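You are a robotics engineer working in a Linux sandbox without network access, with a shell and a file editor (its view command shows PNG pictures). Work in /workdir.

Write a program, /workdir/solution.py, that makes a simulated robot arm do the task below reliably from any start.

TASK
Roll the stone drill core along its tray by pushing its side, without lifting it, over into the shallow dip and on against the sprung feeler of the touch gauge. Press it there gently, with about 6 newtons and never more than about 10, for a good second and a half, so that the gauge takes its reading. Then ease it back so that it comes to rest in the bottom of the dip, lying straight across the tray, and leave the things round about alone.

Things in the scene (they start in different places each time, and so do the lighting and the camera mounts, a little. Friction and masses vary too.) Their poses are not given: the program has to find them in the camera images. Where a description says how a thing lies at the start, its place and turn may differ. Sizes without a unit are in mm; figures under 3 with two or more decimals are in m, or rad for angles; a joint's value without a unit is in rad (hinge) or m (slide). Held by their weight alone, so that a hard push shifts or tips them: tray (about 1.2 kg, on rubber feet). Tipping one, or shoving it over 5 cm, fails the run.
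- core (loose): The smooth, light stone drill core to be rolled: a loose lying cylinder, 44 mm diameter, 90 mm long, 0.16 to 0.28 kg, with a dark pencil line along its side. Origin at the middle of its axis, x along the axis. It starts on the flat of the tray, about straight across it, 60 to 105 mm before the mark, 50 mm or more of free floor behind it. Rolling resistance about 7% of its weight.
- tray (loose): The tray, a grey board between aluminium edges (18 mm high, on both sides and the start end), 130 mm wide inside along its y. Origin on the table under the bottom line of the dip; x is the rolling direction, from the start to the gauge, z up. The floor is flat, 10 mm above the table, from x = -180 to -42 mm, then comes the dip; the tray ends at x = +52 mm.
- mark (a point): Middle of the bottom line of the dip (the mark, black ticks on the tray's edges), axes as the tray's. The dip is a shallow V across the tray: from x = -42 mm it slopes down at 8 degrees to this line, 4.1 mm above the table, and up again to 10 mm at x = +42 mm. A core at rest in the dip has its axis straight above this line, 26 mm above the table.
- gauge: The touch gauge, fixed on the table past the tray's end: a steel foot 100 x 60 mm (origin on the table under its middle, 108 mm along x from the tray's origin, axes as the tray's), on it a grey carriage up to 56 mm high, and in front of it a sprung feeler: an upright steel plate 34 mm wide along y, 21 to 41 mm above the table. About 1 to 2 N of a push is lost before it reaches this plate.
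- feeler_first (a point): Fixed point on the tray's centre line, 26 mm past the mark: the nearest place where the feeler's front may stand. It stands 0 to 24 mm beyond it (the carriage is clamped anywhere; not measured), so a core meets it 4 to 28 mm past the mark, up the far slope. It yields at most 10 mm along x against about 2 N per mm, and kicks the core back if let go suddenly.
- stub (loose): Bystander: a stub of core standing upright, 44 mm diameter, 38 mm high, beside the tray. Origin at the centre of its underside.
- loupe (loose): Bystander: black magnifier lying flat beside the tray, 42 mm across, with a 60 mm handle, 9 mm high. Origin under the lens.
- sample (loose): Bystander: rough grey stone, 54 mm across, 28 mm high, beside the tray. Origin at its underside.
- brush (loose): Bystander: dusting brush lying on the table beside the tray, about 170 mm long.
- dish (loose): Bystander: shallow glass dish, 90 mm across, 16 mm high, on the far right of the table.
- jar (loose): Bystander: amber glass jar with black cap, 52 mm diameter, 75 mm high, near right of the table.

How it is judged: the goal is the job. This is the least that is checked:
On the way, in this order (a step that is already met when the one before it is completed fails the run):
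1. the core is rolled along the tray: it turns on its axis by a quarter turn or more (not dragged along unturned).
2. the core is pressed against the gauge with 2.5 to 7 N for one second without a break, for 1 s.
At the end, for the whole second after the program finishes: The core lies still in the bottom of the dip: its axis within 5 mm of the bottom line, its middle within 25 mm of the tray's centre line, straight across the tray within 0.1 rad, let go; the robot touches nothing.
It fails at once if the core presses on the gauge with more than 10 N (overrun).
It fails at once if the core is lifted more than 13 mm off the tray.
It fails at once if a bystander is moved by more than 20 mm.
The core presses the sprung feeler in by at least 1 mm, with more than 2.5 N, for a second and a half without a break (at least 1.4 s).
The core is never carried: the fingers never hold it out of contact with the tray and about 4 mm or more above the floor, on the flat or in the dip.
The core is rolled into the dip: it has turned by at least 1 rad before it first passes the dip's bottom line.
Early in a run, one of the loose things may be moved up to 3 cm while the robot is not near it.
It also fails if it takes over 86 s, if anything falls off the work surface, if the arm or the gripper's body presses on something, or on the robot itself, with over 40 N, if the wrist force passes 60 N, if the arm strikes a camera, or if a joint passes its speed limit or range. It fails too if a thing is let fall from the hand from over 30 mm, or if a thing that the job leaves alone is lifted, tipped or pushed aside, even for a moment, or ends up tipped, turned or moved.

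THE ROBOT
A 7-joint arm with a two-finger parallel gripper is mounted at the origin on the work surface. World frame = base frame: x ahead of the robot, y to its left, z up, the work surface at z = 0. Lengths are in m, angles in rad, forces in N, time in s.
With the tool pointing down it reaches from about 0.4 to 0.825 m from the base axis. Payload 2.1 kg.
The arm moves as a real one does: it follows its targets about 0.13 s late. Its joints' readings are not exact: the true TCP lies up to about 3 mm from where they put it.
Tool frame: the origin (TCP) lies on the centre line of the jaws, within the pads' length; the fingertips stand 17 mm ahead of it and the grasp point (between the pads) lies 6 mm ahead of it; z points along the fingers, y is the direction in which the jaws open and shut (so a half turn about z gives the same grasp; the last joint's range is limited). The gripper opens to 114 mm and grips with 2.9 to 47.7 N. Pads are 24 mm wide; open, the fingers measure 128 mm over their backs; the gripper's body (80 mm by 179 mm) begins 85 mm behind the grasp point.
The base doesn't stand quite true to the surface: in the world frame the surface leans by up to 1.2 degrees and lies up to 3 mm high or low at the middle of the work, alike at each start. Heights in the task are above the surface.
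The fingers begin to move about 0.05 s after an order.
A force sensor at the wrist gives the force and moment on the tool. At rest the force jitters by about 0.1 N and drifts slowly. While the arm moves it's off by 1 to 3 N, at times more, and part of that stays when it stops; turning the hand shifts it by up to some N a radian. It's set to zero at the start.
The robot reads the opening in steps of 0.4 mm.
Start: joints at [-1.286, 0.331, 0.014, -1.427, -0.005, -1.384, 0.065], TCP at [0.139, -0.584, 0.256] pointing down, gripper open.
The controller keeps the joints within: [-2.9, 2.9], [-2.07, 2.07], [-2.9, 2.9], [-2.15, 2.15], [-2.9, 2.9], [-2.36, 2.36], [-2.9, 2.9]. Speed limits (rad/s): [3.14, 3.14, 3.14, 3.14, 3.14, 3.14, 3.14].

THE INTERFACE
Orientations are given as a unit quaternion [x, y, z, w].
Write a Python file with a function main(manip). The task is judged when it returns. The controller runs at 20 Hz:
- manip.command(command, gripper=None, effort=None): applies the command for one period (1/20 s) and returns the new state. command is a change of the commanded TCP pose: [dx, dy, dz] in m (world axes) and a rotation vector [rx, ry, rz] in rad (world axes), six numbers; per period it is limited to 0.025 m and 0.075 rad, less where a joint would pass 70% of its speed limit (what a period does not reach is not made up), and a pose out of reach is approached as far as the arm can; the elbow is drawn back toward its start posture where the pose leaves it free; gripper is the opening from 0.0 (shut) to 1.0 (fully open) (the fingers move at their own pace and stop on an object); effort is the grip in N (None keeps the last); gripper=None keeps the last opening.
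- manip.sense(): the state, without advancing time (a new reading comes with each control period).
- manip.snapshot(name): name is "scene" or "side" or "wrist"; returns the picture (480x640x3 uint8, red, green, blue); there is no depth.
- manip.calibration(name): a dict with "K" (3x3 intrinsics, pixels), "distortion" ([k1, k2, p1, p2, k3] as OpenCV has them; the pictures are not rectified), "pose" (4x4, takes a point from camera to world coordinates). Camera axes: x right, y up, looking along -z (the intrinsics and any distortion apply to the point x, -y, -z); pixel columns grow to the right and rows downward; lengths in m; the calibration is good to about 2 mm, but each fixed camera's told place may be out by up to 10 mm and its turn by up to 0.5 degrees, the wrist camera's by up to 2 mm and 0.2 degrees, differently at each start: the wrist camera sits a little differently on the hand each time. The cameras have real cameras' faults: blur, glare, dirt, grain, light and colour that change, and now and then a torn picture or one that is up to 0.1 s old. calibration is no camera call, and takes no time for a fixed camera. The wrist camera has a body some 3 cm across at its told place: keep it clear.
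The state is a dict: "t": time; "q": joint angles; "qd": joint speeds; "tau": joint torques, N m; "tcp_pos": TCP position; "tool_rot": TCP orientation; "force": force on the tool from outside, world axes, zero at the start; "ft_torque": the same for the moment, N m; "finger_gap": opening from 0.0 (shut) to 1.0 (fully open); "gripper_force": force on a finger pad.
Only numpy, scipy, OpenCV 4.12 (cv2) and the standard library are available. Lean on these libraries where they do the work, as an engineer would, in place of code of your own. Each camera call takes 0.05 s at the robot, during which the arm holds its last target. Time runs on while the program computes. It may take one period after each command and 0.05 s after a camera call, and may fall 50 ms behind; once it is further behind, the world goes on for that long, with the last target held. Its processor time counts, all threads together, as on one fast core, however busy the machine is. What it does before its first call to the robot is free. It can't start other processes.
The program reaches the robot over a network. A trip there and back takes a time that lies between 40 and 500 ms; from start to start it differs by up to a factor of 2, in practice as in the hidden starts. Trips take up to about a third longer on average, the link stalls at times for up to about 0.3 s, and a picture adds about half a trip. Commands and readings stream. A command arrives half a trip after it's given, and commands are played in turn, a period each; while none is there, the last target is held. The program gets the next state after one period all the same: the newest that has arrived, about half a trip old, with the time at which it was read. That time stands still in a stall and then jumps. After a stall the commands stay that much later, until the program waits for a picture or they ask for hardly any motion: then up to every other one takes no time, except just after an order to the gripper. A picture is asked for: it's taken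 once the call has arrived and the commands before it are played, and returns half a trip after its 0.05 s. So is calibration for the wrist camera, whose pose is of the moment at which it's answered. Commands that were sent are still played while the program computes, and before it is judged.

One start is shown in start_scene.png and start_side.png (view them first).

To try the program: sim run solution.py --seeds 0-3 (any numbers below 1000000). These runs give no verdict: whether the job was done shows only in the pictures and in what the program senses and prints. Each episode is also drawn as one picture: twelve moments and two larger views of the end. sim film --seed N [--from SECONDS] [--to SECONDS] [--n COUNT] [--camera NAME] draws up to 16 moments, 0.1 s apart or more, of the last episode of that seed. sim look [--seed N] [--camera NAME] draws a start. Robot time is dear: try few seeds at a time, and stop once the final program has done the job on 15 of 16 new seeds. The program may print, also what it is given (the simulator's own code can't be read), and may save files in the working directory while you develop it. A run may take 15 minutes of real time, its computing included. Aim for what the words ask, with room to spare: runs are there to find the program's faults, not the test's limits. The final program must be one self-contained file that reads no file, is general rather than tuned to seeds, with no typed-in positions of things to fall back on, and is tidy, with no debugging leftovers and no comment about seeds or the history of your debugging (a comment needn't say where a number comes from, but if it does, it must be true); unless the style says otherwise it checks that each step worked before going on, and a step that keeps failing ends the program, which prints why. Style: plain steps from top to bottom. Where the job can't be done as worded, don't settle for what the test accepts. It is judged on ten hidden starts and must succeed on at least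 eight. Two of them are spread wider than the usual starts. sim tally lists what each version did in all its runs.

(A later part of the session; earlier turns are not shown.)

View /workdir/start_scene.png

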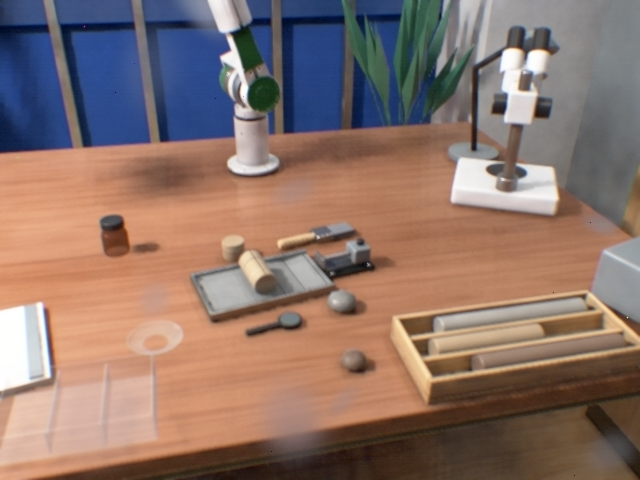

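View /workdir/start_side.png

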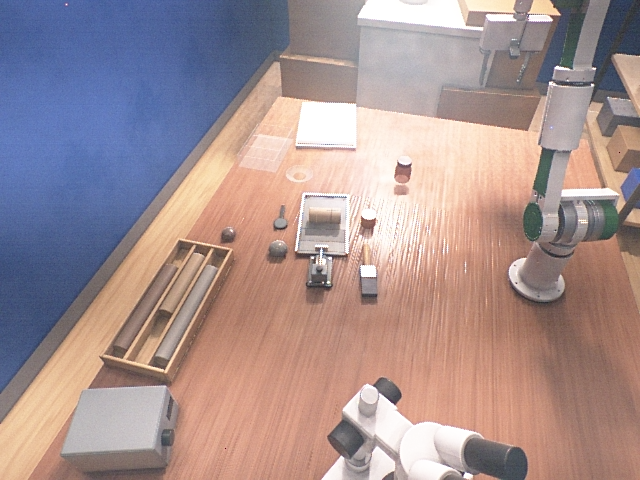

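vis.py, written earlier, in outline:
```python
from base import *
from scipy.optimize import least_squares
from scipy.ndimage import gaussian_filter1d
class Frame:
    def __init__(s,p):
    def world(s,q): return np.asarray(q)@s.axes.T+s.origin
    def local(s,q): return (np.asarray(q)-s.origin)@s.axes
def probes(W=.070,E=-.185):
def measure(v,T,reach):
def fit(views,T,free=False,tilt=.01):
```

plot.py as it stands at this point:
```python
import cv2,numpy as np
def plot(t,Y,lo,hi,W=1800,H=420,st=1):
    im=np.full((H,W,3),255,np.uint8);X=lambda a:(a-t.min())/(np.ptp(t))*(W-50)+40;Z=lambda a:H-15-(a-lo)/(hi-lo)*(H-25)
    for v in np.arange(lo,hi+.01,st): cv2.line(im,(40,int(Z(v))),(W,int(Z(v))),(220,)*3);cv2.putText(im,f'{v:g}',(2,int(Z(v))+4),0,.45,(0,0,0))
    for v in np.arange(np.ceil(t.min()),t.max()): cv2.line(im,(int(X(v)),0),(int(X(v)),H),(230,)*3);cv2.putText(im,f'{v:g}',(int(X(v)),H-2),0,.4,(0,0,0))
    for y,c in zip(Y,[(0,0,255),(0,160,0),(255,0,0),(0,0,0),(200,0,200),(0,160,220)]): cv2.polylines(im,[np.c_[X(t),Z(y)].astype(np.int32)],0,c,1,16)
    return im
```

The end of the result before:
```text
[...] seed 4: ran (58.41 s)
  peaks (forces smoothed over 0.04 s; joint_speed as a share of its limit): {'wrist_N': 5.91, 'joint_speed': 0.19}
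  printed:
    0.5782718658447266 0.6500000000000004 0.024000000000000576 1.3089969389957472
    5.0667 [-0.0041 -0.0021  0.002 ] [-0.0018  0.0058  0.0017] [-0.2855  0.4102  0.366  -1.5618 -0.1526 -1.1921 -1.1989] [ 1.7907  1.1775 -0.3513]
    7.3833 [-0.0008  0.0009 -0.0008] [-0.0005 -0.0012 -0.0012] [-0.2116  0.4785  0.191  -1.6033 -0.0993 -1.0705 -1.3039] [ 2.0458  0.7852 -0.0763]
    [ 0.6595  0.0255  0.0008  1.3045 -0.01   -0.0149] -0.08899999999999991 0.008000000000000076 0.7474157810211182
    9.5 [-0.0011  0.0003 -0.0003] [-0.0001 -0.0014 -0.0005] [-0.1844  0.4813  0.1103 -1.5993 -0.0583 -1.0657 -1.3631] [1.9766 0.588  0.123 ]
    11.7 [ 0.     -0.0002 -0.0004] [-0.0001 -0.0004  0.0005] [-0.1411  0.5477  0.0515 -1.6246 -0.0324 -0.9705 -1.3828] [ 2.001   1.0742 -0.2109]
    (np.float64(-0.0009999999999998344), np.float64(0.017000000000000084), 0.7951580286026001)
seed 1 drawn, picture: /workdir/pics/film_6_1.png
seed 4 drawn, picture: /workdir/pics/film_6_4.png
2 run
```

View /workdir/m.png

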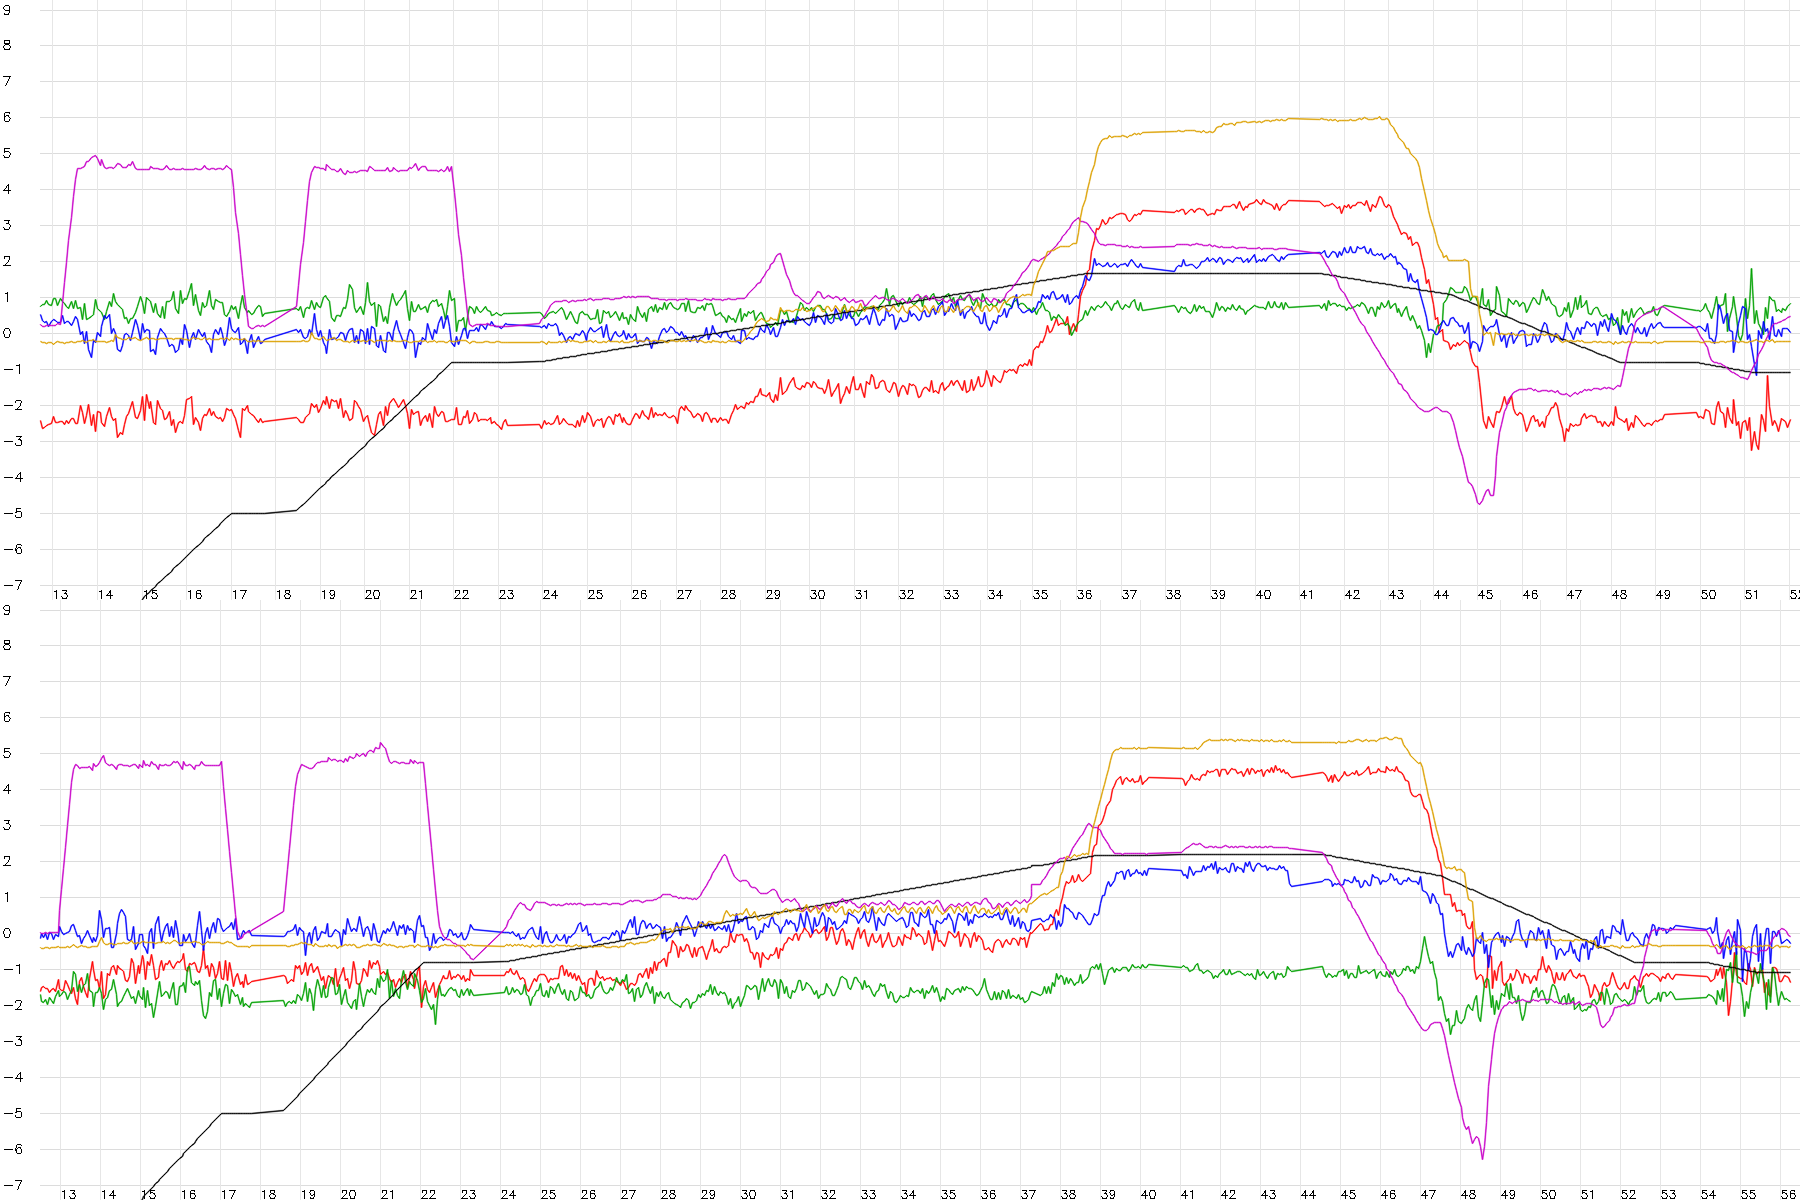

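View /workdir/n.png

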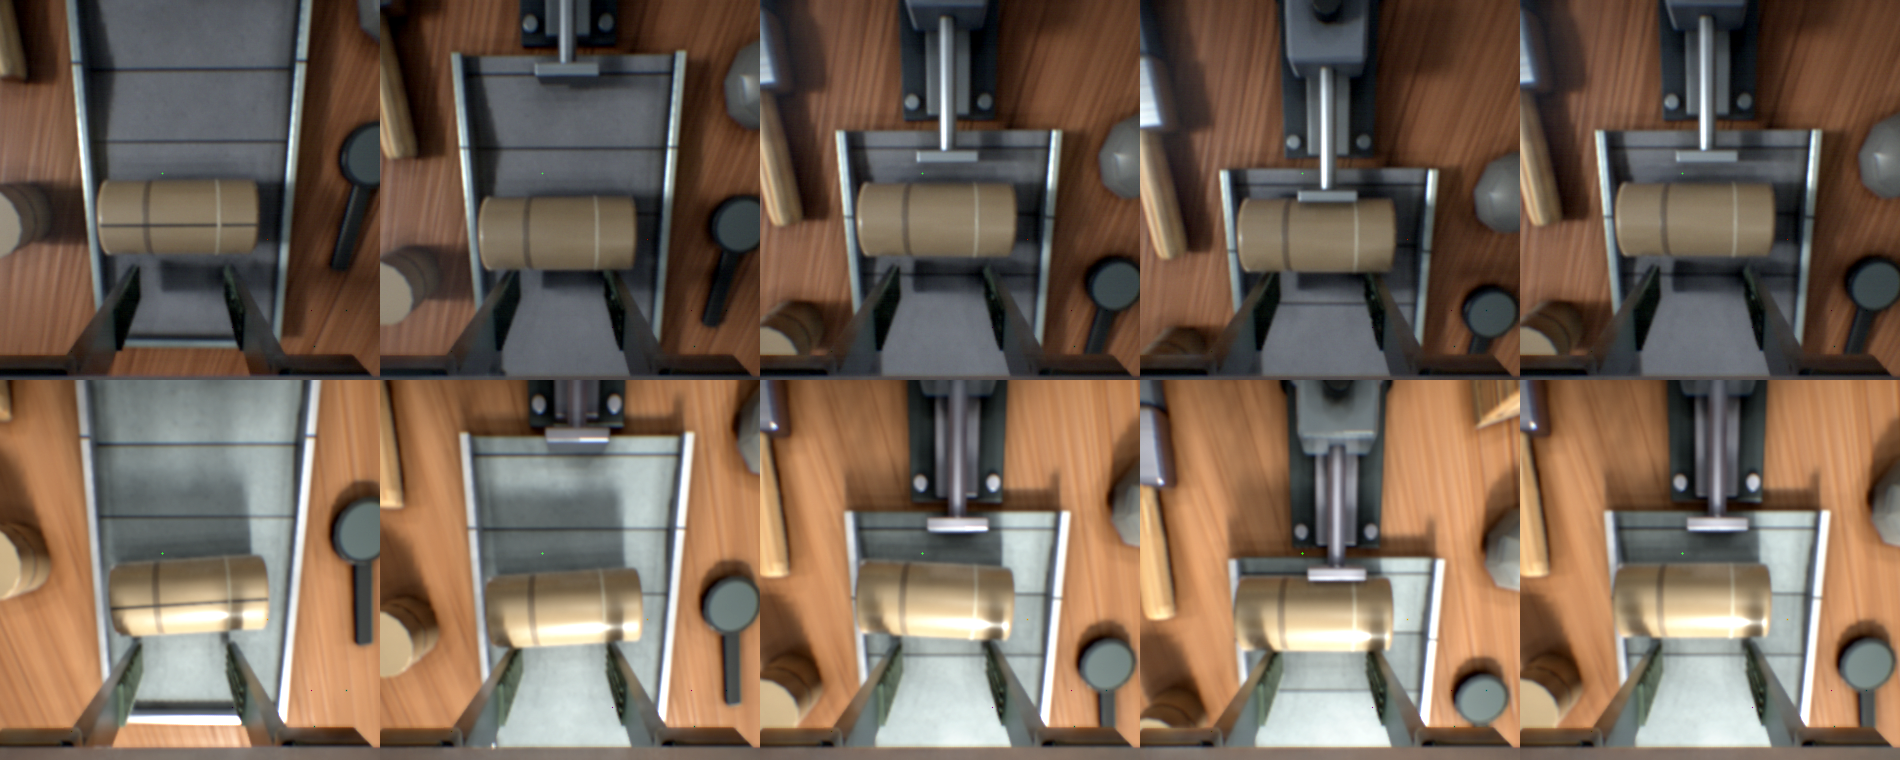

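```bash
cd /workdir; cat > t1.py <<'E'
from vis import *
from plot import plot
import pickle,glob
np.set_printoptions(precision=2,suppress=True,linewidth=200)
I=[]
for f,(a,b) in zip(sorted(glob.glob('d/b_*')),[(27.8,30),(36.5,40)]):
    D=pickle.load(open(f,'rb'));L=D['L'];T=Frame(D['T'])
    for r in L[((L[:,0]>a)&(L[:,0]<b))|((L[:,0]>34.2)&(L[:,0]<37)&(a<30))][::3]: print(np.r_[r[0],r[1]*1e3+34,r[4]*1e3+34,r[5:7]*1e3,r[7:10],r[11]/.205,r[13:]])
    X,Y=np.meshgrid(np.arange(.02,.07,.0001),np.arange(.025,-.025,-.0001));row=[]
    for k in ['w4','w6','w7']:
        im=View(*D[k][:2]).sample(T.world(np.dstack([X,Y,X*0+.041])));im[:20,::50]=255;row.append(im)
        p=np.r_[im[100:170],im[330:400]].mean((0,2));g=gaussian_filter1d(p,3,order=1);print(k,20+g[100:400].argmax()/10+10,30+g[100:400].argmin()/10,T.local(D[k][2]['tcp_pos'])*1e3+[34,0,0])
    I.append(np.hstack(row))
cv2.imwrite('m.png',np.vstack(I)[...,::-1])
E
python3 t1.py
```

View /workdir/m.png

```text
[ 27.82  -0.1   -1.07   2.09  34.9    2.38   0.77   0.22  -0.19   1.09 -25.5   -2.36   6.15  -0.06   0.22   0.04]
[ 27.98   0.2   -0.75   2.05  34.98   2.35   0.59  -0.1   -0.25   1.09 -25.48  -2.34   6.15  -0.07   0.23   0.05]
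[ 28.13   0.5   -0.44   2.06  34.99   2.38   0.32   0.04  -0.23   1.09 -25.49  -2.34   6.14  -0.07   0.24   0.07]
[ 28.28   0.8   -0.13   2.07  34.99   2.14   0.42  -0.05  -0.23   1.09 -25.48  -2.36   6.15  -0.06   0.24   0.06]
[ 28.43   1.1    0.14   2.08  34.98   2.03   0.69  -0.29  -0.2    1.09 -25.49  -2.35   6.15  -0.07   0.22   0.05]
[ 28.58   1.4    0.36   2.08  34.99   1.91   0.48  -0.18  -0.08   1.15 -25.47  -2.27   6.13  -0.06   0.21   0.05]
[ 28.73   1.7    0.45   2.06  35.04   1.91   0.65  -0.17   0.15   1.26 -25.45  -2.16   6.12  -0.     0.21   0.04]
[ 28.88   2.     0.57   2.08  35.1    1.53   0.57   0.16   0.39   1.37 -25.31  -2.     6.04   0.09   0.2    0.06]
[ 29.03   2.3    0.59   2.1   35.11   1.76   0.28   0.26   0.31   1.38 -25.3   -1.94   5.98   0.05   0.21   0.06]
[ 29.18   2.6    0.62   2.13  35.13   1.92   0.26   0.17   0.39   1.38 -25.26  -1.9    5.92   0.08   0.17   0.06]
[ 29.33   2.9    0.68   2.25  35.06   1.23   0.64   0.16   0.69   1.6  -25.27  -1.87   5.91   0.08   0.17   0.06]
[ 29.48   3.2    1.55   2.12  35.09   1.59   0.62   0.36   0.64   1.53 -25.12  -1.85   5.94   0.17   0.2    0.05]
[ 29.63   3.5    2.35   2.17  34.98   1.22   0.3    0.43   0.59   1.53 -25.21  -1.87   5.99   0.13   0.2    0.05]
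[ 29.78   3.8    2.82   2.11  34.99   1.55   0.85   0.37   0.62   1.55 -25.19  -1.9    5.99   0.18   0.2    0.04]
[ 29.93   4.1    3.26   2.08  34.98   1.35   0.71   0.27   0.6    1.55 -25.18  -1.94   5.97   0.13   0.21   0.03]
[ 34.28  12.8   11.94   2.06  34.98   1.36   0.85   0.47   0.68   1.55 -25.09  -1.81   5.95   0.12   0.18   0.06]
[ 34.42  13.1   11.99   2.05  35.03   1.1    0.8    0.46   0.84   1.74 -25.02  -1.64   5.93   0.13   0.18   0.04]
[ 34.58  13.4   12.08   2.09  35.06   1.01   0.85   0.89   1.01   1.81 -24.97  -1.55   5.87   0.2    0.18   0.05]
[ 34.73  13.7   12.1    2.08  35.08   0.87   0.82   0.66   0.99   1.83 -24.96  -1.5    5.85   0.23   0.15   0.04]
[ 34.88  14.    12.16   2.05  35.13   0.88   0.69   0.63   1.06   1.84 -24.95  -1.43   5.83   0.24   0.16   0.02]
[ 35.03  14.3   12.25   2.03  35.16   0.48   0.72   0.61   1.29   1.94 -24.96  -1.38   5.77   0.31   0.13   0.03]
[ 35.18  14.6   12.54   2.07  35.18   0.22   0.73   0.86   1.78   2.31 -24.82  -1.07   5.72   0.46   0.1    0.06]
[ 35.33  14.9   12.74   2.12  35.19  -0.22   0.65   1.07   2.23   2.55 -24.72  -0.83   5.64   0.58   0.08   0.05]
[ 35.48  15.2   12.85   2.18  35.21  -0.2    0.46   1.16   2.26   2.55 -24.71  -0.47   5.57   0.6    0.07   0.06]
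[ 35.62  15.5   12.9    2.22  35.24  -0.28   0.43   1.     2.35   2.58 -24.72   0.14   5.49   0.59   0.02   0.05]
[ 35.78  15.8   12.94   2.29  35.27  -0.47   0.29   1.09   2.37   2.57 -24.71   0.94   5.42   0.62  -0.06   0.04]
[ 35.93  16.1   12.99   2.38  35.27  -0.27   0.06   0.98   2.43   2.59 -24.7    0.92   5.39   0.62  -0.16   0.04]
[ 36.08  16.4   13.3    2.41  35.29  -1.04   0.35   1.2    3.16   3.   -24.52   1.37   5.35   0.69  -0.24   0.03]
[ 36.23  16.7   13.64   2.42  35.28  -1.72   0.5    1.49   3.9    3.56 -24.36   1.93   5.31   0.94  -0.28   0.04]
[ 36.38  16.7   13.93   2.35  35.32  -2.57   0.64   2.1    4.59   4.01 -24.19   2.4    5.25   1.26  -0.3    0.04]
[ 36.52  16.7   14.22   2.33  35.34  -3.     0.72   1.91   5.19   4.34 -24.06   2.7    5.22   1.39  -0.31   0.05]
[ 36.68  16.7   14.21   2.34  35.34  -3.09   0.8    1.97   5.3    4.43 -24.05   2.64   5.21   1.41  -0.3    0.04]
[ 36.83  16.7   14.23   2.33  35.34  -3.26   0.84   1.94   5.35   4.46 -24.04   2.61   5.23   1.41  -0.29   0.04]
[ 36.98  16.7   14.26   2.35  35.34  -3.34   0.71   1.93   5.35   4.47 -24.01   2.56   5.23   1.45  -0.29   0.03]
w4 33.8 39.1 [-8.19  2.32 35.12]
w6 35.9 41.1 [14.45  2.28 35.38]
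w7 33.6 39.2 [-8.25  2.03 34.96]
[ 36.56  17.    16.29   6.86  35.3    0.4   -1.59   0.38   0.52   1.52 -19.66   0.07  10.74  -0.28  -0.2    0.04]
[ 36.69  17.3   16.44   6.88  35.3    0.28  -1.55   0.42   0.62   1.69 -19.61   0.1   10.76  -0.32  -0.18   0.05]
[ 36.85  17.6   16.72   6.88  35.3    0.15  -1.74   0.2    0.7    1.66 -19.61   0.13  10.76  -0.29  -0.16   0.04]
[ 37.    17.9   17.08   6.89  35.28   0.12  -1.84   0.13   0.59   1.51 -19.66   0.16  10.73  -0.3   -0.18   0.04]
[ 37.15  18.2   17.34   6.86  35.31   0.39  -1.9    0.07   0.56   1.58 -19.69   0.25  10.75  -0.28  -0.17   0.05]
[ 37.27  18.5   17.45   6.85  35.33  -0.    -1.61   0.37   0.81   1.77 -19.6    0.22  10.77  -0.24  -0.14   0.05]
[ 37.27  18.8   17.45   6.85  35.33  -0.    -1.61   0.37   0.81   1.77 -19.6    0.22  10.77  -0.24  -0.14   0.05]
[ 37.59  19.1   17.57   6.82  35.31  -0.09  -1.48   0.33   1.08   1.89 -19.56   0.38  10.86   0.05  -0.05   0.06]
[ 37.75  19.4   17.6    6.78  35.32  -0.24  -1.67   0.53   1.13   1.92 -19.56   0.51  10.95   0.24  -0.     0.06]
[ 37.9   19.7   17.72   6.67  35.32  -0.67  -1.11   0.1    1.25   1.92 -19.66   0.42  11.08   0.24  -0.01   0.05]
[ 38.04  20.    17.91   6.59  35.33  -1.    -1.2    0.3    1.68   2.32 -19.65   0.48  11.12   0.39   0.04   0.05]
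[ 38.2   20.3   18.18   6.59  35.36  -1.4   -1.4    0.69   2.08   2.51 -19.64   0.59  11.16   0.48   0.05   0.06]
[ 38.35  20.6   18.14   6.58  35.36  -1.41  -1.44   0.44   2.14   2.53 -19.7    0.97  11.22   0.47   0.04   0.04]
[ 38.49  20.9   18.2    6.59  35.36  -1.51  -1.16   0.55   2.11   2.55 -19.75   0.9   11.28   0.46   0.11   0.06]
[ 38.66  21.2   18.23   6.58  35.38  -1.55  -1.27   0.34   2.16   2.54 -19.81   0.92  11.36   0.48   0.14   0.06]
[ 38.8   21.5   18.57   6.56  35.43  -2.27  -0.92   0.39   2.83   2.97 -19.68   1.37  11.38   0.55   0.2    0.06]
[ 38.96  21.8   18.88   6.56  35.45  -2.99  -1.01   0.51   3.45   3.49 -19.59   1.87  11.45   0.79   0.28   0.05]
[ 39.1   21.8   19.16   6.55  35.49  -3.3   -1.41   1.05   4.05   3.89 -19.48   2.28  11.48   1.01   0.38   0.05]
[ 39.24  21.8   19.43   6.53  35.49  -3.69  -0.98   1.31   4.68   4.32 -19.36   2.71  11.5    1.2    0.48   0.06]
[ 39.4   21.8   19.58   6.51  35.52  -4.26  -0.96   1.69   4.98   4.57 -19.29   2.89  11.53   1.24   0.5    0.05]
[ 39.56  21.8   19.59   6.54  35.51  -4.15  -0.94   1.74   5.01   4.56 -19.29   2.86  11.55   1.25   0.49   0.05]
[ 39.7   21.8   19.58   6.52  35.52  -4.27  -1.06   1.78   5.01   4.59 -19.27   2.84  11.54   1.25   0.49   0.05]
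[ 39.85  21.8   19.58   6.54  35.52  -4.2   -0.95   1.68   5.04   4.59 -19.27   2.84  11.56   1.26   0.5    0.06]
[ 39.99  21.8   19.59   6.54  35.5   -4.39  -0.99   1.69   5.02   4.6  -19.25   2.81  11.56   1.26   0.48   0.05]
w4 39.0 45.4 [-8.    6.86 35.31]
w6 41.3 47.4 [19.7   6.55 35.52]
w7 39.3 45.3 [-8.2   6.81 35.35]
[ WARN:0@0.694] global loadsave.cpp:1063 imwrite_ Unsupported depth image for selected encoder is fallbacked to CV_8U.
```

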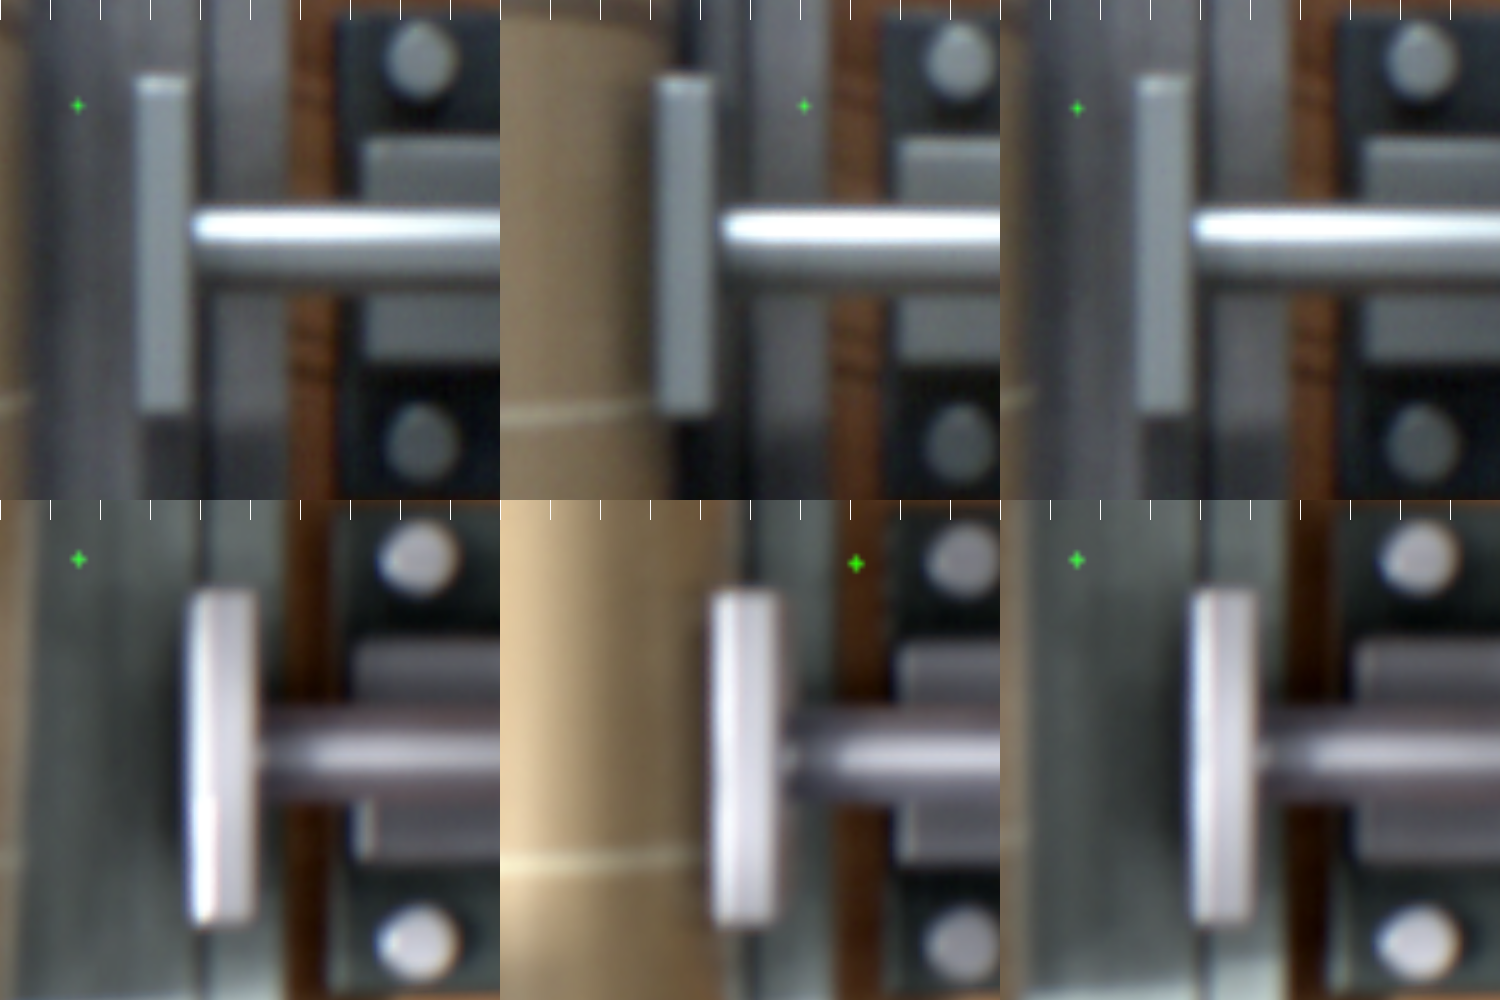

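```bash
cd /workdir; cat > solution.py <<'E'
"""Roll a drill core along its tray, press it on the touch gauge, ease it back into the dip.

The hand points down with its jaws half open across the tray, so that the narrow edges of
the two fingers push the core's side and the wrist camera looks down on the core.
Units are m, rad, N and s. Places are in the tray's frame unless said otherwise.
"""
from collections import deque, namedtuple

import cv2
import numpy as np
from scipy.ndimage import gaussian_filter1d
from scipy.optimize import least_squares
from scipy.spatial.transform import Rotation

# Shapes of the tray, the gauge and the core.
TRAY_START, TRAY_END, TRAY_HALF_WIDTH = -0.186, 0.052, 0.071  # over the aluminium edges
RIM_Z, FLOOR_Z, DIP_Z, DIP_HALF_LENGTH = 0.018, 0.010, 0.0041, 0.042
GAUGE_END, GAUGE_HALF_WIDTH = 0.158, 0.030
CORE_RADIUS, CORE_HALF_LENGTH = 0.022, 0.045
CORE_START_RANGE = (-0.105, -0.060)
CORE_FARTHEST = 0.038      # with the feeler at its farthest place and pushed right in

# How the fingers meet the core.
PUSH_OPENING = 0.46        # share of the full opening
PUSH_OFFSET = CORE_RADIUS + 0.012  # from the TCP to the core's axis when they touch
CLEARANCE = 0.010          # between the fingers and the core when they must not touch
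FLAT_TCP_Z, DIP_TCP_Z = 0.040, 0.035  # these put the fingertips below the core's axis
HOVER_Z, OVERVIEW_Z = 0.095, 0.150

# Speeds.
TRAVEL_SPEED, TURN_SPEED = 0.25, 0.8
LOWER_SPEED, ROLL_SPEED, EASE_SPEED, CREEP_SPEED = 0.035, 0.015, 0.005, 0.002

# Forces at the wrist, and the press.
TOUCH_FORCE = 2.2          # more than it takes to roll the core up the slope
PRESS_FORCE = 6.3
PRESS_BAND = (5.8, 7.0)    # close enough to begin the hold
HOLD_BAND = (5.0, 7.8)     # to be kept throughout the hold
BLOCKED_FORCE = 6.0        # stops a move that should meet little or no resistance
STIFFNESS = 2700.0         # N per m of advance against the feeler, friction included
HOLD_TIME = 1.8

PERIOD = 0.05
SETTLE_TIME = 0.85         # covers a slow network trip and the arm's lag
PRESS_DEADLINE = 68.0      # leaves time to ease back and withdraw
TRIES = 3

Core = namedtuple("Core", "x y skew")


class StepFailed(Exception):
    """A step did not work; the message says why."""


class Tray:
    """The tray's frame, from its pose in the world: x, y, z, yaw, pitch, roll."""

    def __init__(self, pose):
        self.pose = np.array(pose, float)
        self.origin, self.yaw = self.pose[:3], self.pose[3]
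        self.axes = Rotation.from_euler("ZYX", self.pose[3:]).as_matrix()

    def to_world(self, points):
        return np.asarray(points) @ self.axes.T + self.origin

    def from_world(self, points):
        return (np.asarray(points) - self.origin) @ self.axes


# ---------------------------------------------------------------- seeing

class View:
    """A fresh picture from one camera, which can be sampled at world points."""

    def __init__(self, manip, name):
        image = np.asarray(manip.snapshot(name), np.float32)
        calibration = manip.calibration(name)
        K, distortion, pose = (np.asarray(calibration[key], float)
                               for key in ("K", "distortion", "pose"))
        self.image = cv2.undistort(image, K, distortion)
        self.eye = pose[:3, 3]
        self.projection = K @ np.diag([1.0, -1.0, -1.0]) @ pose[:3, :3].T

    def sample(self, points):
        rays = (points - self.eye) @ self.projection.T
        pixels = (rays[..., :2] / rays[..., 2:]).astype(np.float32)
        return cv2.remap(self.image, pixels, None, cv2.INTER_LINEAR,
                         borderMode=cv2.BORDER_REPLICATE)


def warmth(rgb):
    """Red against blue: high on the wood and the core, low on the tray and the gauge."""
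    return np.log((rgb[..., 0] + 12) / (rgb[..., 2] + 12))


def seen_at_height(eye, points, z):
    """Where the lines of sight through the points cross the height z."""
    rays = points - eye
    return eye + rays * ((z - eye[2]) / rays[..., 2])[..., None]


def turned_grid(half_columns, half_rows, cell, angle):
    """The coordinates of a template's cells in a frame turned about its middle."""
    u, v = np.meshgrid(np.arange(-half_columns, half_columns + 1) * cell,
                       np.arange(-half_rows, half_rows + 1) * cell)
    return u * np.cos(angle) + v * np.sin(angle), v * np.cos(angle) - u * np.sin(angle)


def spot_tray(views):
    """Search the table for the grey shape of tray and gauge. Gives a rough Tray or None."""
    cell, half = 0.006, 33
    xs, ys = np.meshgrid(np.arange(0.1, 1.05, cell), np.arange(-0.6, 0.6, cell))
    plane = np.dstack([xs, ys, np.full_like(xs, FLOOR_Z)])
    grey = np.zeros(xs.shape, np.float32)
    for view in views:
        warm = warmth(cv2.GaussianBlur(view.sample(plane), (0, 0), 0.7))
        wood = cv2.medianBlur(np.clip(warm * 100, 0, 255).astype(np.uint8), 61) / 100
        grey += np.clip((wood - warm) / (0.6 * np.median(warm)), 0, 1) / len(views)

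    matches = []
    for yaw in np.radians(np.arange(-180, 180, 4)):
        x, y = turned_grid(half, half, cell, yaw)
        shape = (x > TRAY_START) & (x < TRAY_END) & (abs(y) < TRAY_HALF_WIDTH)
        shape |= (x > 0) & (x < GAUGE_END) & (abs(y) < GAUGE_HALF_WIDTH)
        disc = cv2.getStructuringElement(cv2.MORPH_ELLIPSE, (11, 11))
        around = cv2.dilate(shape.astype(np.uint8), disc).astype(bool) & ~shape
        shape &= (abs(x - np.clip(x, *CORE_START_RANGE)) > CORE_RADIUS / 2) | (abs(y) > CORE_HALF_LENGTH)
        template = (shape / shape.sum() - around / around.sum()).astype(np.float32)
        _, score, _, (i, j) = cv2.minMaxLoc(cv2.matchTemplate(grey, template, cv2.TM_CCORR))
        matches.append((score, xs[0, i + half], ys[j + half, 0], yaw))
    score, x, y, yaw = max(matches)
    return Tray([x, y, 0, yaw, 0, 0]) if score > 0.25 else None


def tray_probes():
    """Points on the tray's outline and on the dip's dark lines: places, normals, is-a-line."""
    probes = [((x, side * TRAY_HALF_WIDTH, RIM_Z), (0, side, 0), False)
              for x in np.linspace(TRAY_START + 0.015, TRAY_END - 0.012, 15) for side in (-1, 1)]
    for y in np.linspace(-0.05, 0.05, 9):
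        probes.append(((TRAY_START, y, RIM_Z), (-1, 0, 0), False))
        probes.append(((-DIP_HALF_LENGTH, y, FLOOR_Z), (1, 0, 0), True))
        probes.append(((0, y, DIP_Z), (1, 0, 0), True))
        if abs(y) > GAUGE_HALF_WIDTH:
            probes.append(((DIP_HALF_LENGTH, y, FLOOR_Z), (1, 0, 0), True))
    return [np.array(column) for column in zip(*probes)]


def find_probes(view, tray, reach):
    """The world point at which each probe's edge or line shows, within reach of its place."""
    places, normals, is_line = tray_probes()
    offsets = np.arange(-reach, reach, 0.00025)
    across = places[:, None] + offsets[:, None] * normals[:, None]
    along = np.cross(normals, [0, 0, 1])[:, None]
    profiles = np.mean([view.sample(tray.to_world(across + shift * along))
                        for shift in np.linspace(-0.005, 0.005, 9)], axis=0)
    edge = gaussian_filter1d(warmth(profiles), 4, order=1)
    light = np.log(profiles[..., 1] + 12)
    line = cv2.morphologyEx(gaussian_filter1d(light, 2), cv2.MORPH_BLACKHAT, np.ones((1, 25)))
    best = np.where(is_line[:, None], line, edge).argmax(axis=1)
    return tray.to_world(places + offsets[best, None] * normals)


def fit_tray(views, tray):
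    """Refine the tray's pose on wrist pictures. Gives None if they do not bear it out."""
    places, normals, _ = tray_probes()

    def misses_mm(pose, found):
        frame = Tray(pose)
        seen = [seen_at_height(frame.from_world(view.eye), frame.from_world(points), places[:, 2])
                for view, points in zip(views, found)]
        return 1000 * ((np.array(seen) - places) * normals).sum(axis=2)

    def residuals(pose, found):
        near_level = [pose[2] / 0.01, pose[4] / 0.02, pose[5] / 0.02]
        return np.r_[misses_mm(pose, found).ravel(), near_level]

    for reach in (0.022, 0.012, 0.005):
        found = [find_probes(view, tray, reach) for view in views]
        tray = Tray(least_squares(residuals, tray.pose, args=(found,), loss="cauchy",
                                  f_scale=120 * reach, x_scale=0.01).x)
    close = abs(misses_mm(tray.pose, found)) < 1.5
    support = min(close[:, normals[:, axis] != 0].mean(axis=1).min() for axis in (0, 1))
    on_table = abs(tray.origin[2]) < 0.015 and max(abs(tray.pose[4:])) < 0.07
    return tray if support > 0.5 and on_table else None


def spot_core(view, tray):
    """Search the tray for the core's warm oblong. Gives a Core or None."""
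    cell, half_columns, half_rows = 0.001, 34, 56
    xs, ys = np.meshgrid(np.arange(-0.195, 0.070, cell), np.arange(-0.080, 0.0805, cell))
    zs = np.interp(abs(xs), [0, DIP_HALF_LENGTH], [DIP_Z, FLOOR_Z]) + CORE_RADIUS
    surface = np.dstack([xs, ys, zs])
    warm = warmth(cv2.GaussianBlur(view.sample(tray.to_world(surface)), (0, 0), 1))
    eye = tray.from_world(view.eye)
    rim_x, rim_y, _ = np.moveaxis(seen_at_height(eye, surface, RIM_Z), 2, 0)
    on_tray = (rim_x > TRAY_START) & (rim_x < TRAY_END) & (abs(rim_y) < TRAY_HALF_WIDTH)
    on_tray = cv2.erode(on_tray.astype(np.uint8), np.ones((7, 7))).astype(bool)
    warm[~on_tray] = np.median(warm[on_tray])

    # The core's top is nearer the camera than its axis, so its ends seem farther out.
    stretch = 1 + 0.75 * CORE_RADIUS / (eye[2] - FLOOR_Z - 2 * CORE_RADIUS)
    matches = []
    for skew in np.linspace(-0.36, 0.36, 49):
        x, y = turned_grid(half_columns, half_rows, cell, skew)
        depth = np.minimum(CORE_RADIUS - abs(x), stretch * CORE_HALF_LENGTH - abs(y))
        template = np.clip(0.5 + depth / (3 * cell), 0, 1).astype(np.float32)
        _, score, _, (i, j) = cv2.minMaxLoc(cv2.matchTemplate(warm, template, cv2.TM_CCOEFF_NORMED))
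        matches.append((score, xs[0, i + half_columns], ys[j + half_rows, 0], skew))
    score, x, y, skew = max(matches)
    return Core(x, eye[1] + (y - eye[1]) / stretch, skew) if score > 0.5 else None


def look_for_core(manip, tray):
    for _ in range(TRIES):
        core = spot_core(View(manip, "wrist"), tray)
        if core:
            return core
    raise StepFailed("the wrist camera cannot find the core on the tray")


# ---------------------------------------------------------------- moving and feeling

def stand_still(manip, seconds):
    """Hold the target until the readings have advanced that long. Gives the forces read."""
    until, forces = manip.sense()["t"] + seconds, []
    while manip.sense()["t"] < until:
        forces.append(manip.command(np.zeros(6))["force"])
    return np.array(forces)


def resting_force(manip):
    return stand_still(manip, 0.3).mean(axis=0)


def tcp(manip, tray):
    return tray.from_world(manip.sense()["tcp_pos"])


def travel(manip, tray, place, opening):
    """Swing round the base to a place above the tray, pointing down and square to the tray."""

    def polar(position, yaw):
        bearing = np.arctan2(position[1], position[0])
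        twist = (yaw - bearing + np.pi) % (2 * np.pi) - np.pi
        return np.array([np.hypot(*position[:2]), bearing, position[2], twist])

    state = manip.command(np.zeros(6), gripper=opening)
    position, turn = np.array(state["tcp_pos"]), Rotation.from_quat(state["tool_rot"])
    goal = tray.to_world(place)
    start = polar(position, turn.as_euler("ZYX")[0])
    change = polar(goal, tray.yaw) - start
    seconds = max(np.linalg.norm(goal - position) / TRAVEL_SPEED,
                  abs(change[1] + change[3]) / TURN_SPEED, 0.6)
    for phase in np.linspace(0, np.pi, int(seconds / PERIOD) + 2)[1:]:
        radius, bearing, z, twist = start + change * (1 - np.cos(phase)) / 2
        next_position = np.array([radius * np.cos(bearing), radius * np.sin(bearing), z])
        next_turn = Rotation.from_euler("ZYX", [bearing + twist, 0, np.pi])
        manip.command(np.r_[next_position - position, (next_turn * turn.inv()).as_rotvec()])
        position, turn = next_position, next_turn
    stand_still(manip, SETTLE_TIME)


def slide(manip, tray, shift, speed, stop=None):
    """Shift the hand in a straight line. Gives True if stop(force) cut the move short."""
    count = int(np.linalg.norm(shift) / (speed * PERIOD)) + 1
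    step = np.r_[tray.axes @ shift / count, 0, 0, 0]
    recent, stopped = deque([manip.sense()["force"]], maxlen=3), False
    stalled, last_time = 0, None
    while count and not stopped:
        # A move that watches the force pauses while the readings are stalled.
        advance = stop is None or stalled < 2
        state = manip.command(step if advance else np.zeros(6))
        count -= advance
        stalled = stalled + 1 if state["t"] == last_time else 0
        last_time = state["t"]
        recent.append(state["force"])
        stopped = stop is not None and stop(np.mean(recent, axis=0))
    stand_still(manip, SETTLE_TIME)
    return stopped


def slide_freely(manip, tray, place, speed):
    """Slide to a place, stopping at any real resistance. Gives True if the hand got there."""
    zero = resting_force(manip)
    blocked = slide(manip, tray, place - tcp(manip, tray), speed,
                    stop=lambda force: np.linalg.norm(force - zero) > BLOCKED_FORCE)
    return not blocked and np.linalg.norm(place - tcp(manip, tray)) < CLEARANCE


def lift(manip, tray):
    slide(manip, tray, [0, 0, max(HOVER_Z - tcp(manip, tray)[2], 0)], 2 * LOWER_SPEED)


# ---------------------------------------------------------------- the steps

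def find_tray(manip):
    """Find the tray with the fixed cameras, then measure it from two wrist views."""
    for _ in range(TRIES):
        tray, views = spot_tray([View(manip, "scene"), View(manip, "side")]), []
        for place in ([-0.07, 0, OVERVIEW_Z], [-0.11, 0, HOVER_Z]):
            if tray:
                travel(manip, tray, place, opening=1.0)
                views.append(View(manip, "wrist"))
                tray = fit_tray(views, tray)
        if tray:
            return tray
    raise StepFailed("the cameras cannot find the tray")


def get_behind_core(manip, tray):
    """Lower the fingers behind the core, once a second look shows that it has stayed put."""
    core = look_for_core(manip, tray)
    for _ in range(TRIES):
        x = core.x - PUSH_OFFSET - CLEARANCE - abs(core.skew) * CORE_HALF_LENGTH
        travel(manip, tray, [x, core.y, HOVER_Z], PUSH_OPENING)
        before, core = core, look_for_core(manip, tray)
        if np.hypot(core.x - before.x, core.y - before.y) < CLEARANCE / 2:
            if slide_freely(manip, tray, [x, core.y, FLAT_TCP_Z], LOWER_SPEED):
                return core
            lift(manip, tray)
    raise StepFailed("the fingers cannot get down behind the core")


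def roll_into_dip(manip, tray, core):
    """Push the core over the brink; it runs ahead to the bottom and the fingers stop short."""
    for _ in range(TRIES):
        # A skewed core drifts sideways. The fingers end between its middle and the feeler's.
        end_y = 0.6 * np.clip(core.y - core.x * core.skew, -0.02, 0.02)
        if not slide_freely(manip, tray, [-PUSH_OFFSET - 0.006, end_y, DIP_TCP_Z], ROLL_SPEED):
            slide(manip, tray, [-CLEARANCE, 0, 0], ROLL_SPEED)
        core = look_for_core(manip, tray)
        if abs(core.x) < 0.008:
            return
    raise StepFailed(f"the core does not roll into the dip: it lies at x = {1000 * core.x:.0f} mm")


def press_on_gauge(manip, tray):
    """Creep up to the feeler, raise the force in small settled steps, and hold it."""
    zero = resting_force(manip)

    def push(force):
        return (zero - force) @ tray.axes[:, 0]

    while manip.sense()["t"] < PRESS_DEADLINE:
        now = push(resting_force(manip))
        room = CORE_FARTHEST - PUSH_OFFSET - tcp(manip, tray)[0]
        if PRESS_BAND[0] < now < PRESS_BAND[1]:
            held = gaussian_filter1d(push(stand_still(manip, HOLD_TIME)), 1)
            if HOLD_BAND[0] < held.min() and held.max() < HOLD_BAND[1]:
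                print(f"Pressed with {held.min():.1f} to {held.max():.1f} N for {HOLD_TIME} s.")
                return
        elif now < PRESS_FORCE and room < 0.001:
            raise StepFailed("the feeler does not push back anywhere in its range")
        elif now < 0.8 * TOUCH_FORCE:
            slide(manip, tray, [room, 0, 0], CREEP_SPEED, stop=lambda f: push(f) > TOUCH_FORCE)
        else:
            wanted = (PRESS_FORCE - now) / STIFFNESS
            step = np.sign(wanted) * np.clip(abs(wanted), 0.0003, 0.0015)
            slide(manip, tray, [step, 0, 0], 2 * CREEP_SPEED)
    raise StepFailed("the force on the gauge did not settle in time")


def ease_back(manip, tray):
    """Unload the feeler slowly, then let the core follow the fingers down into the dip."""
    slide(manip, tray, [-0.006, 0, 0], 1.5 * CREEP_SPEED)
    back = min(-PUSH_OFFSET - CLEARANCE - tcp(manip, tray)[0], 0)
    slide(manip, tray, [back, 0, 0], EASE_SPEED)


def check_core_in_dip(manip, tray):
    for _ in range(TRIES):
        core = look_for_core(manip, tray)
        where = (f"{1000 * core.x:+.0f} mm from the mark, {1000 * core.y:+.0f} mm from the "
                 f"centre line, {core.skew:+.2f} rad from straight")
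        if abs(core.x) < 0.005 and abs(core.y) < 0.025 and abs(core.skew) < 0.1:
            print(f"The core rests {where}.")
            return
    raise StepFailed(f"the core has not settled in the dip: it lies {where}")


def main(manip):
    try:
        tray = find_tray(manip)
        core = get_behind_core(manip, tray)
        try:
            roll_into_dip(manip, tray, core)
            press_on_gauge(manip, tray)
        finally:
            ease_back(manip, tray)
            lift(manip, tray)
        check_core_in_dip(manip, tray)
    except StepFailed as reason:
        print(f"Stopped: {reason}.")
E
cat > rec.txt <<'E'

import pickle
_main=main; _ft=fit_tray; _sc=spot_core; _st=spot_tray; _eb=ease_back
D=dict(S=[],P=[])
def fit_tray(v,t):
    r=_ft(v,t);print('fit',None if r is None else r.pose.round(4).tolist())
    if r: D['T']=r.pose
    return r
def spot_tray(v):
    r=_st(v);print('spot',None if r is None else r.pose.round(3).tolist());return r
def spot_core(v,t):
    r=_sc(v,t);print('core',D['S'][-1][0].round(1),None if r is None else np.round(r,4).tolist());return r
class Px:
    def __init__(s,m): s.m=m;s.c=np.zeros(3)
    def sense(s): return s.m.sense()
    def command(s,c,**k):
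        r=s.m.command(c,**k);s.c=s.c+c[:3];D['S'].append(np.r_[r['t'],s.c,r['tcp_pos'],r['force'],r['ft_torque'],r['q']]);return r
    def snapshot(s,n): s.i=s.m.snapshot(n);return s.i
    def calibration(s,n): c=s.m.calibration(n);D['P'].append((n,s.i,c,s.m.sense()['t']));return c
def ease_back(m,t):
    View(m,'wrist');_eb(m,t)
def main(m):
    _main(Px(m))
    import zlib;n='d/r_%08x.pkl'%zlib.crc32(np.asarray(D['P'][0][2]['pose']).tobytes());print(n);pickle.dump(D,open(n,'wb'))
E
cat > an.py <<'E'
import sys,re,pickle
from solution import *
from plot import plot
class Fake:
    def __init__(s,p): s.p=p
    def snapshot(s,n): return s.p[1]
    def calibration(s,n): return s.p[2]
V=lambda p:View(Fake(p),'')
if __name__=='__main__':
  rows=[];pl=[]
  for f in re.findall(r'd/r_\w+.pkl',open(sys.argv[1]).read()):
    D=pickle.load(open(f,'rb'));S=np.array(D['S']);T=Tray(D['T']);P=D['P']
    t0=P[-3][3];z=(S[:,0]>t0-.1)&(S[:,0]<t0+.6);F=(S[:,7:10]-S[z,7:10].mean(0))@T.axes;M=(S[:,10:13]-S[z,10:13].mean(0))@T.axes
    k=S[:,0]>10
    pl.append(plot(S[k,0],[-F[k,0],F[k,1],F[k,2],(T.from_world(S[k,4:7])[:,0]+.034)*100,M[k,1]/.205],-2,8,W=950,H=330))
    X,Y=np.meshgrid(np.arange(.02,.07,.0002),np.arange(.038,-.0379,-.0002))
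    fe=[V(p).sample(T.to_world(np.dstack([X,Y,X*0+.041]))) for p in P[-3:-1]]
    im=np.vstack([fe[0][:190],fe[1][190:]]).astype(np.uint8);im[185:195,::10]=(255,0,0)
    rows.append(cv2.resize(np.hstack([p[1][:380,150:490] for p in P[-4:]]+[im]),None,fx=.6,fy=.6,interpolation=cv2.INTER_AREA))
  def two(a):
    if len(a)%2:a.append(a[0]*0)
    return np.vstack([np.hstack(a[i:i+2]) for i in range(0,len(a),2)])
  cv2.imwrite('m.png',two(pl));cv2.imwrite('n.png',two(rows)[...,::-1])
E
cat > t2.py <<'E'
from an import *
import glob,time
np.set_printoptions(precision=4,suppress=True)
for f in sorted(glob.glob('d/[ab]_*')):
    D=pickle.load(open(f,'rb'));W={k:V((0,)+D[k]) for k in D if k not in 'TL'}
    t=time.time();T=spot_tray([W['scene'],W['side']]);print(f,T.pose);T=fit_tray([W['w0']],T);print(T.pose);T=fit_tray([W['w0'],W['w1']],T);print(T.pose,time.time()-t)
    for k in W:
        if k[0]=='w': print('  ',k,np.array(spot_core(W[k],T)))
E
python3 t2.py
```

```text
d/a_0.452_0.096.pkl [0.454  0.096  0.     1.7453 0.     0.    ]
[ 0.4448  0.0896 -0.0014  1.795  -0.0029  0.0026]
[ 0.445   0.0895 -0.0014  1.7956 -0.0026 -0.0021] 0.24377942085266113
   w0 [-0.078  -0.0013 -0.045 ]
   w1 [-0.078  -0.0018 -0.045 ]
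   w2 [-0.075  -0.0024 -0.045 ]
   w3 [-0.075   0.0004 -0.045 ]
d/a_0.554_0.090.pkl [0.55  0.09  0.    1.885 0.    0.   ]
[ 0.5517  0.0917  0.0038  1.8769 -0.0196 -0.0091]
[ 0.5519  0.0915  0.0034  1.8755 -0.0194 -0.0131] 0.17369890213012695
   w0 [-0.086   0.0064  0.    ]
   w1 [-0.087   0.0059  0.    ]
   w2 [-0.086   0.0071  0.    ]
   w3 [-0.086   0.0061  0.    ]
d/a_0.650_0.024.pkl [0.646  0.024  0.     1.2566 0.     0.    ]
[ 0.6597  0.0256  0.0012  1.3034 -0.0097 -0.0296]
[ 0.6597  0.0254  0.001   1.3035 -0.0108 -0.0273] 0.16194963455200195
   w0 [-0.089   0.0048  0.075 ]
   w1 [-0.089   0.0045  0.075 ]
   w2 [-0.089   0.0036  0.06  ]
   w3 [-0.089   0.0036  0.06  ]
d/b_0.554_0.090.pkl [0.55  0.09  0.    1.885 0.    0.   ]
[ 0.5519  0.0916  0.0039  1.8747 -0.022  -0.0093]
[ 0.5518  0.0912  0.0028  1.8746 -0.0165 -0.0123] 0.17500567436218262
   w0 [-0.086   0.0064  0.015 ]
   w1 [-0.086  0.006  0.   ]
   w2 [-0.087   0.0051  0.    ]
   w3 [-0.051  0.006  0.   ]
   w4 [0.    0.006 0.   ]
   w5 [0.012 0.006 0.   ]
   w6 [0.012 0.006 0.   ]
   w7 [0.     0.0069 0.    ]
   w8 [0.     0.0072 0.    ]
d/b_0.650_0.024.pkl [0.646  0.024  0.     1.2566 0.     0.    ]
[ 0.6595  0.0256  0.0011  1.3045 -0.0099 -0.0068]
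[ 0.6595  0.0254  0.0008  1.3044 -0.0101 -0.0161] 0.2077317237854004
   w0 [-0.089  0.005  0.06 ]
   w1 [-0.089   0.0047  0.06  ]
   w2 [-0.089   0.0046  0.06  ]
   w3 [-0.048   0.0073  0.06  ]
   w4 [ 0.      0.0118 -0.06  ]
   w5 [ 0.018   0.0118 -0.03  ]
   w6 [ 0.018   0.0118 -0.03  ]
   w7 [-0.001   0.0136  0.    ]
   w8 [-0.001  0.014  0.   ]
```

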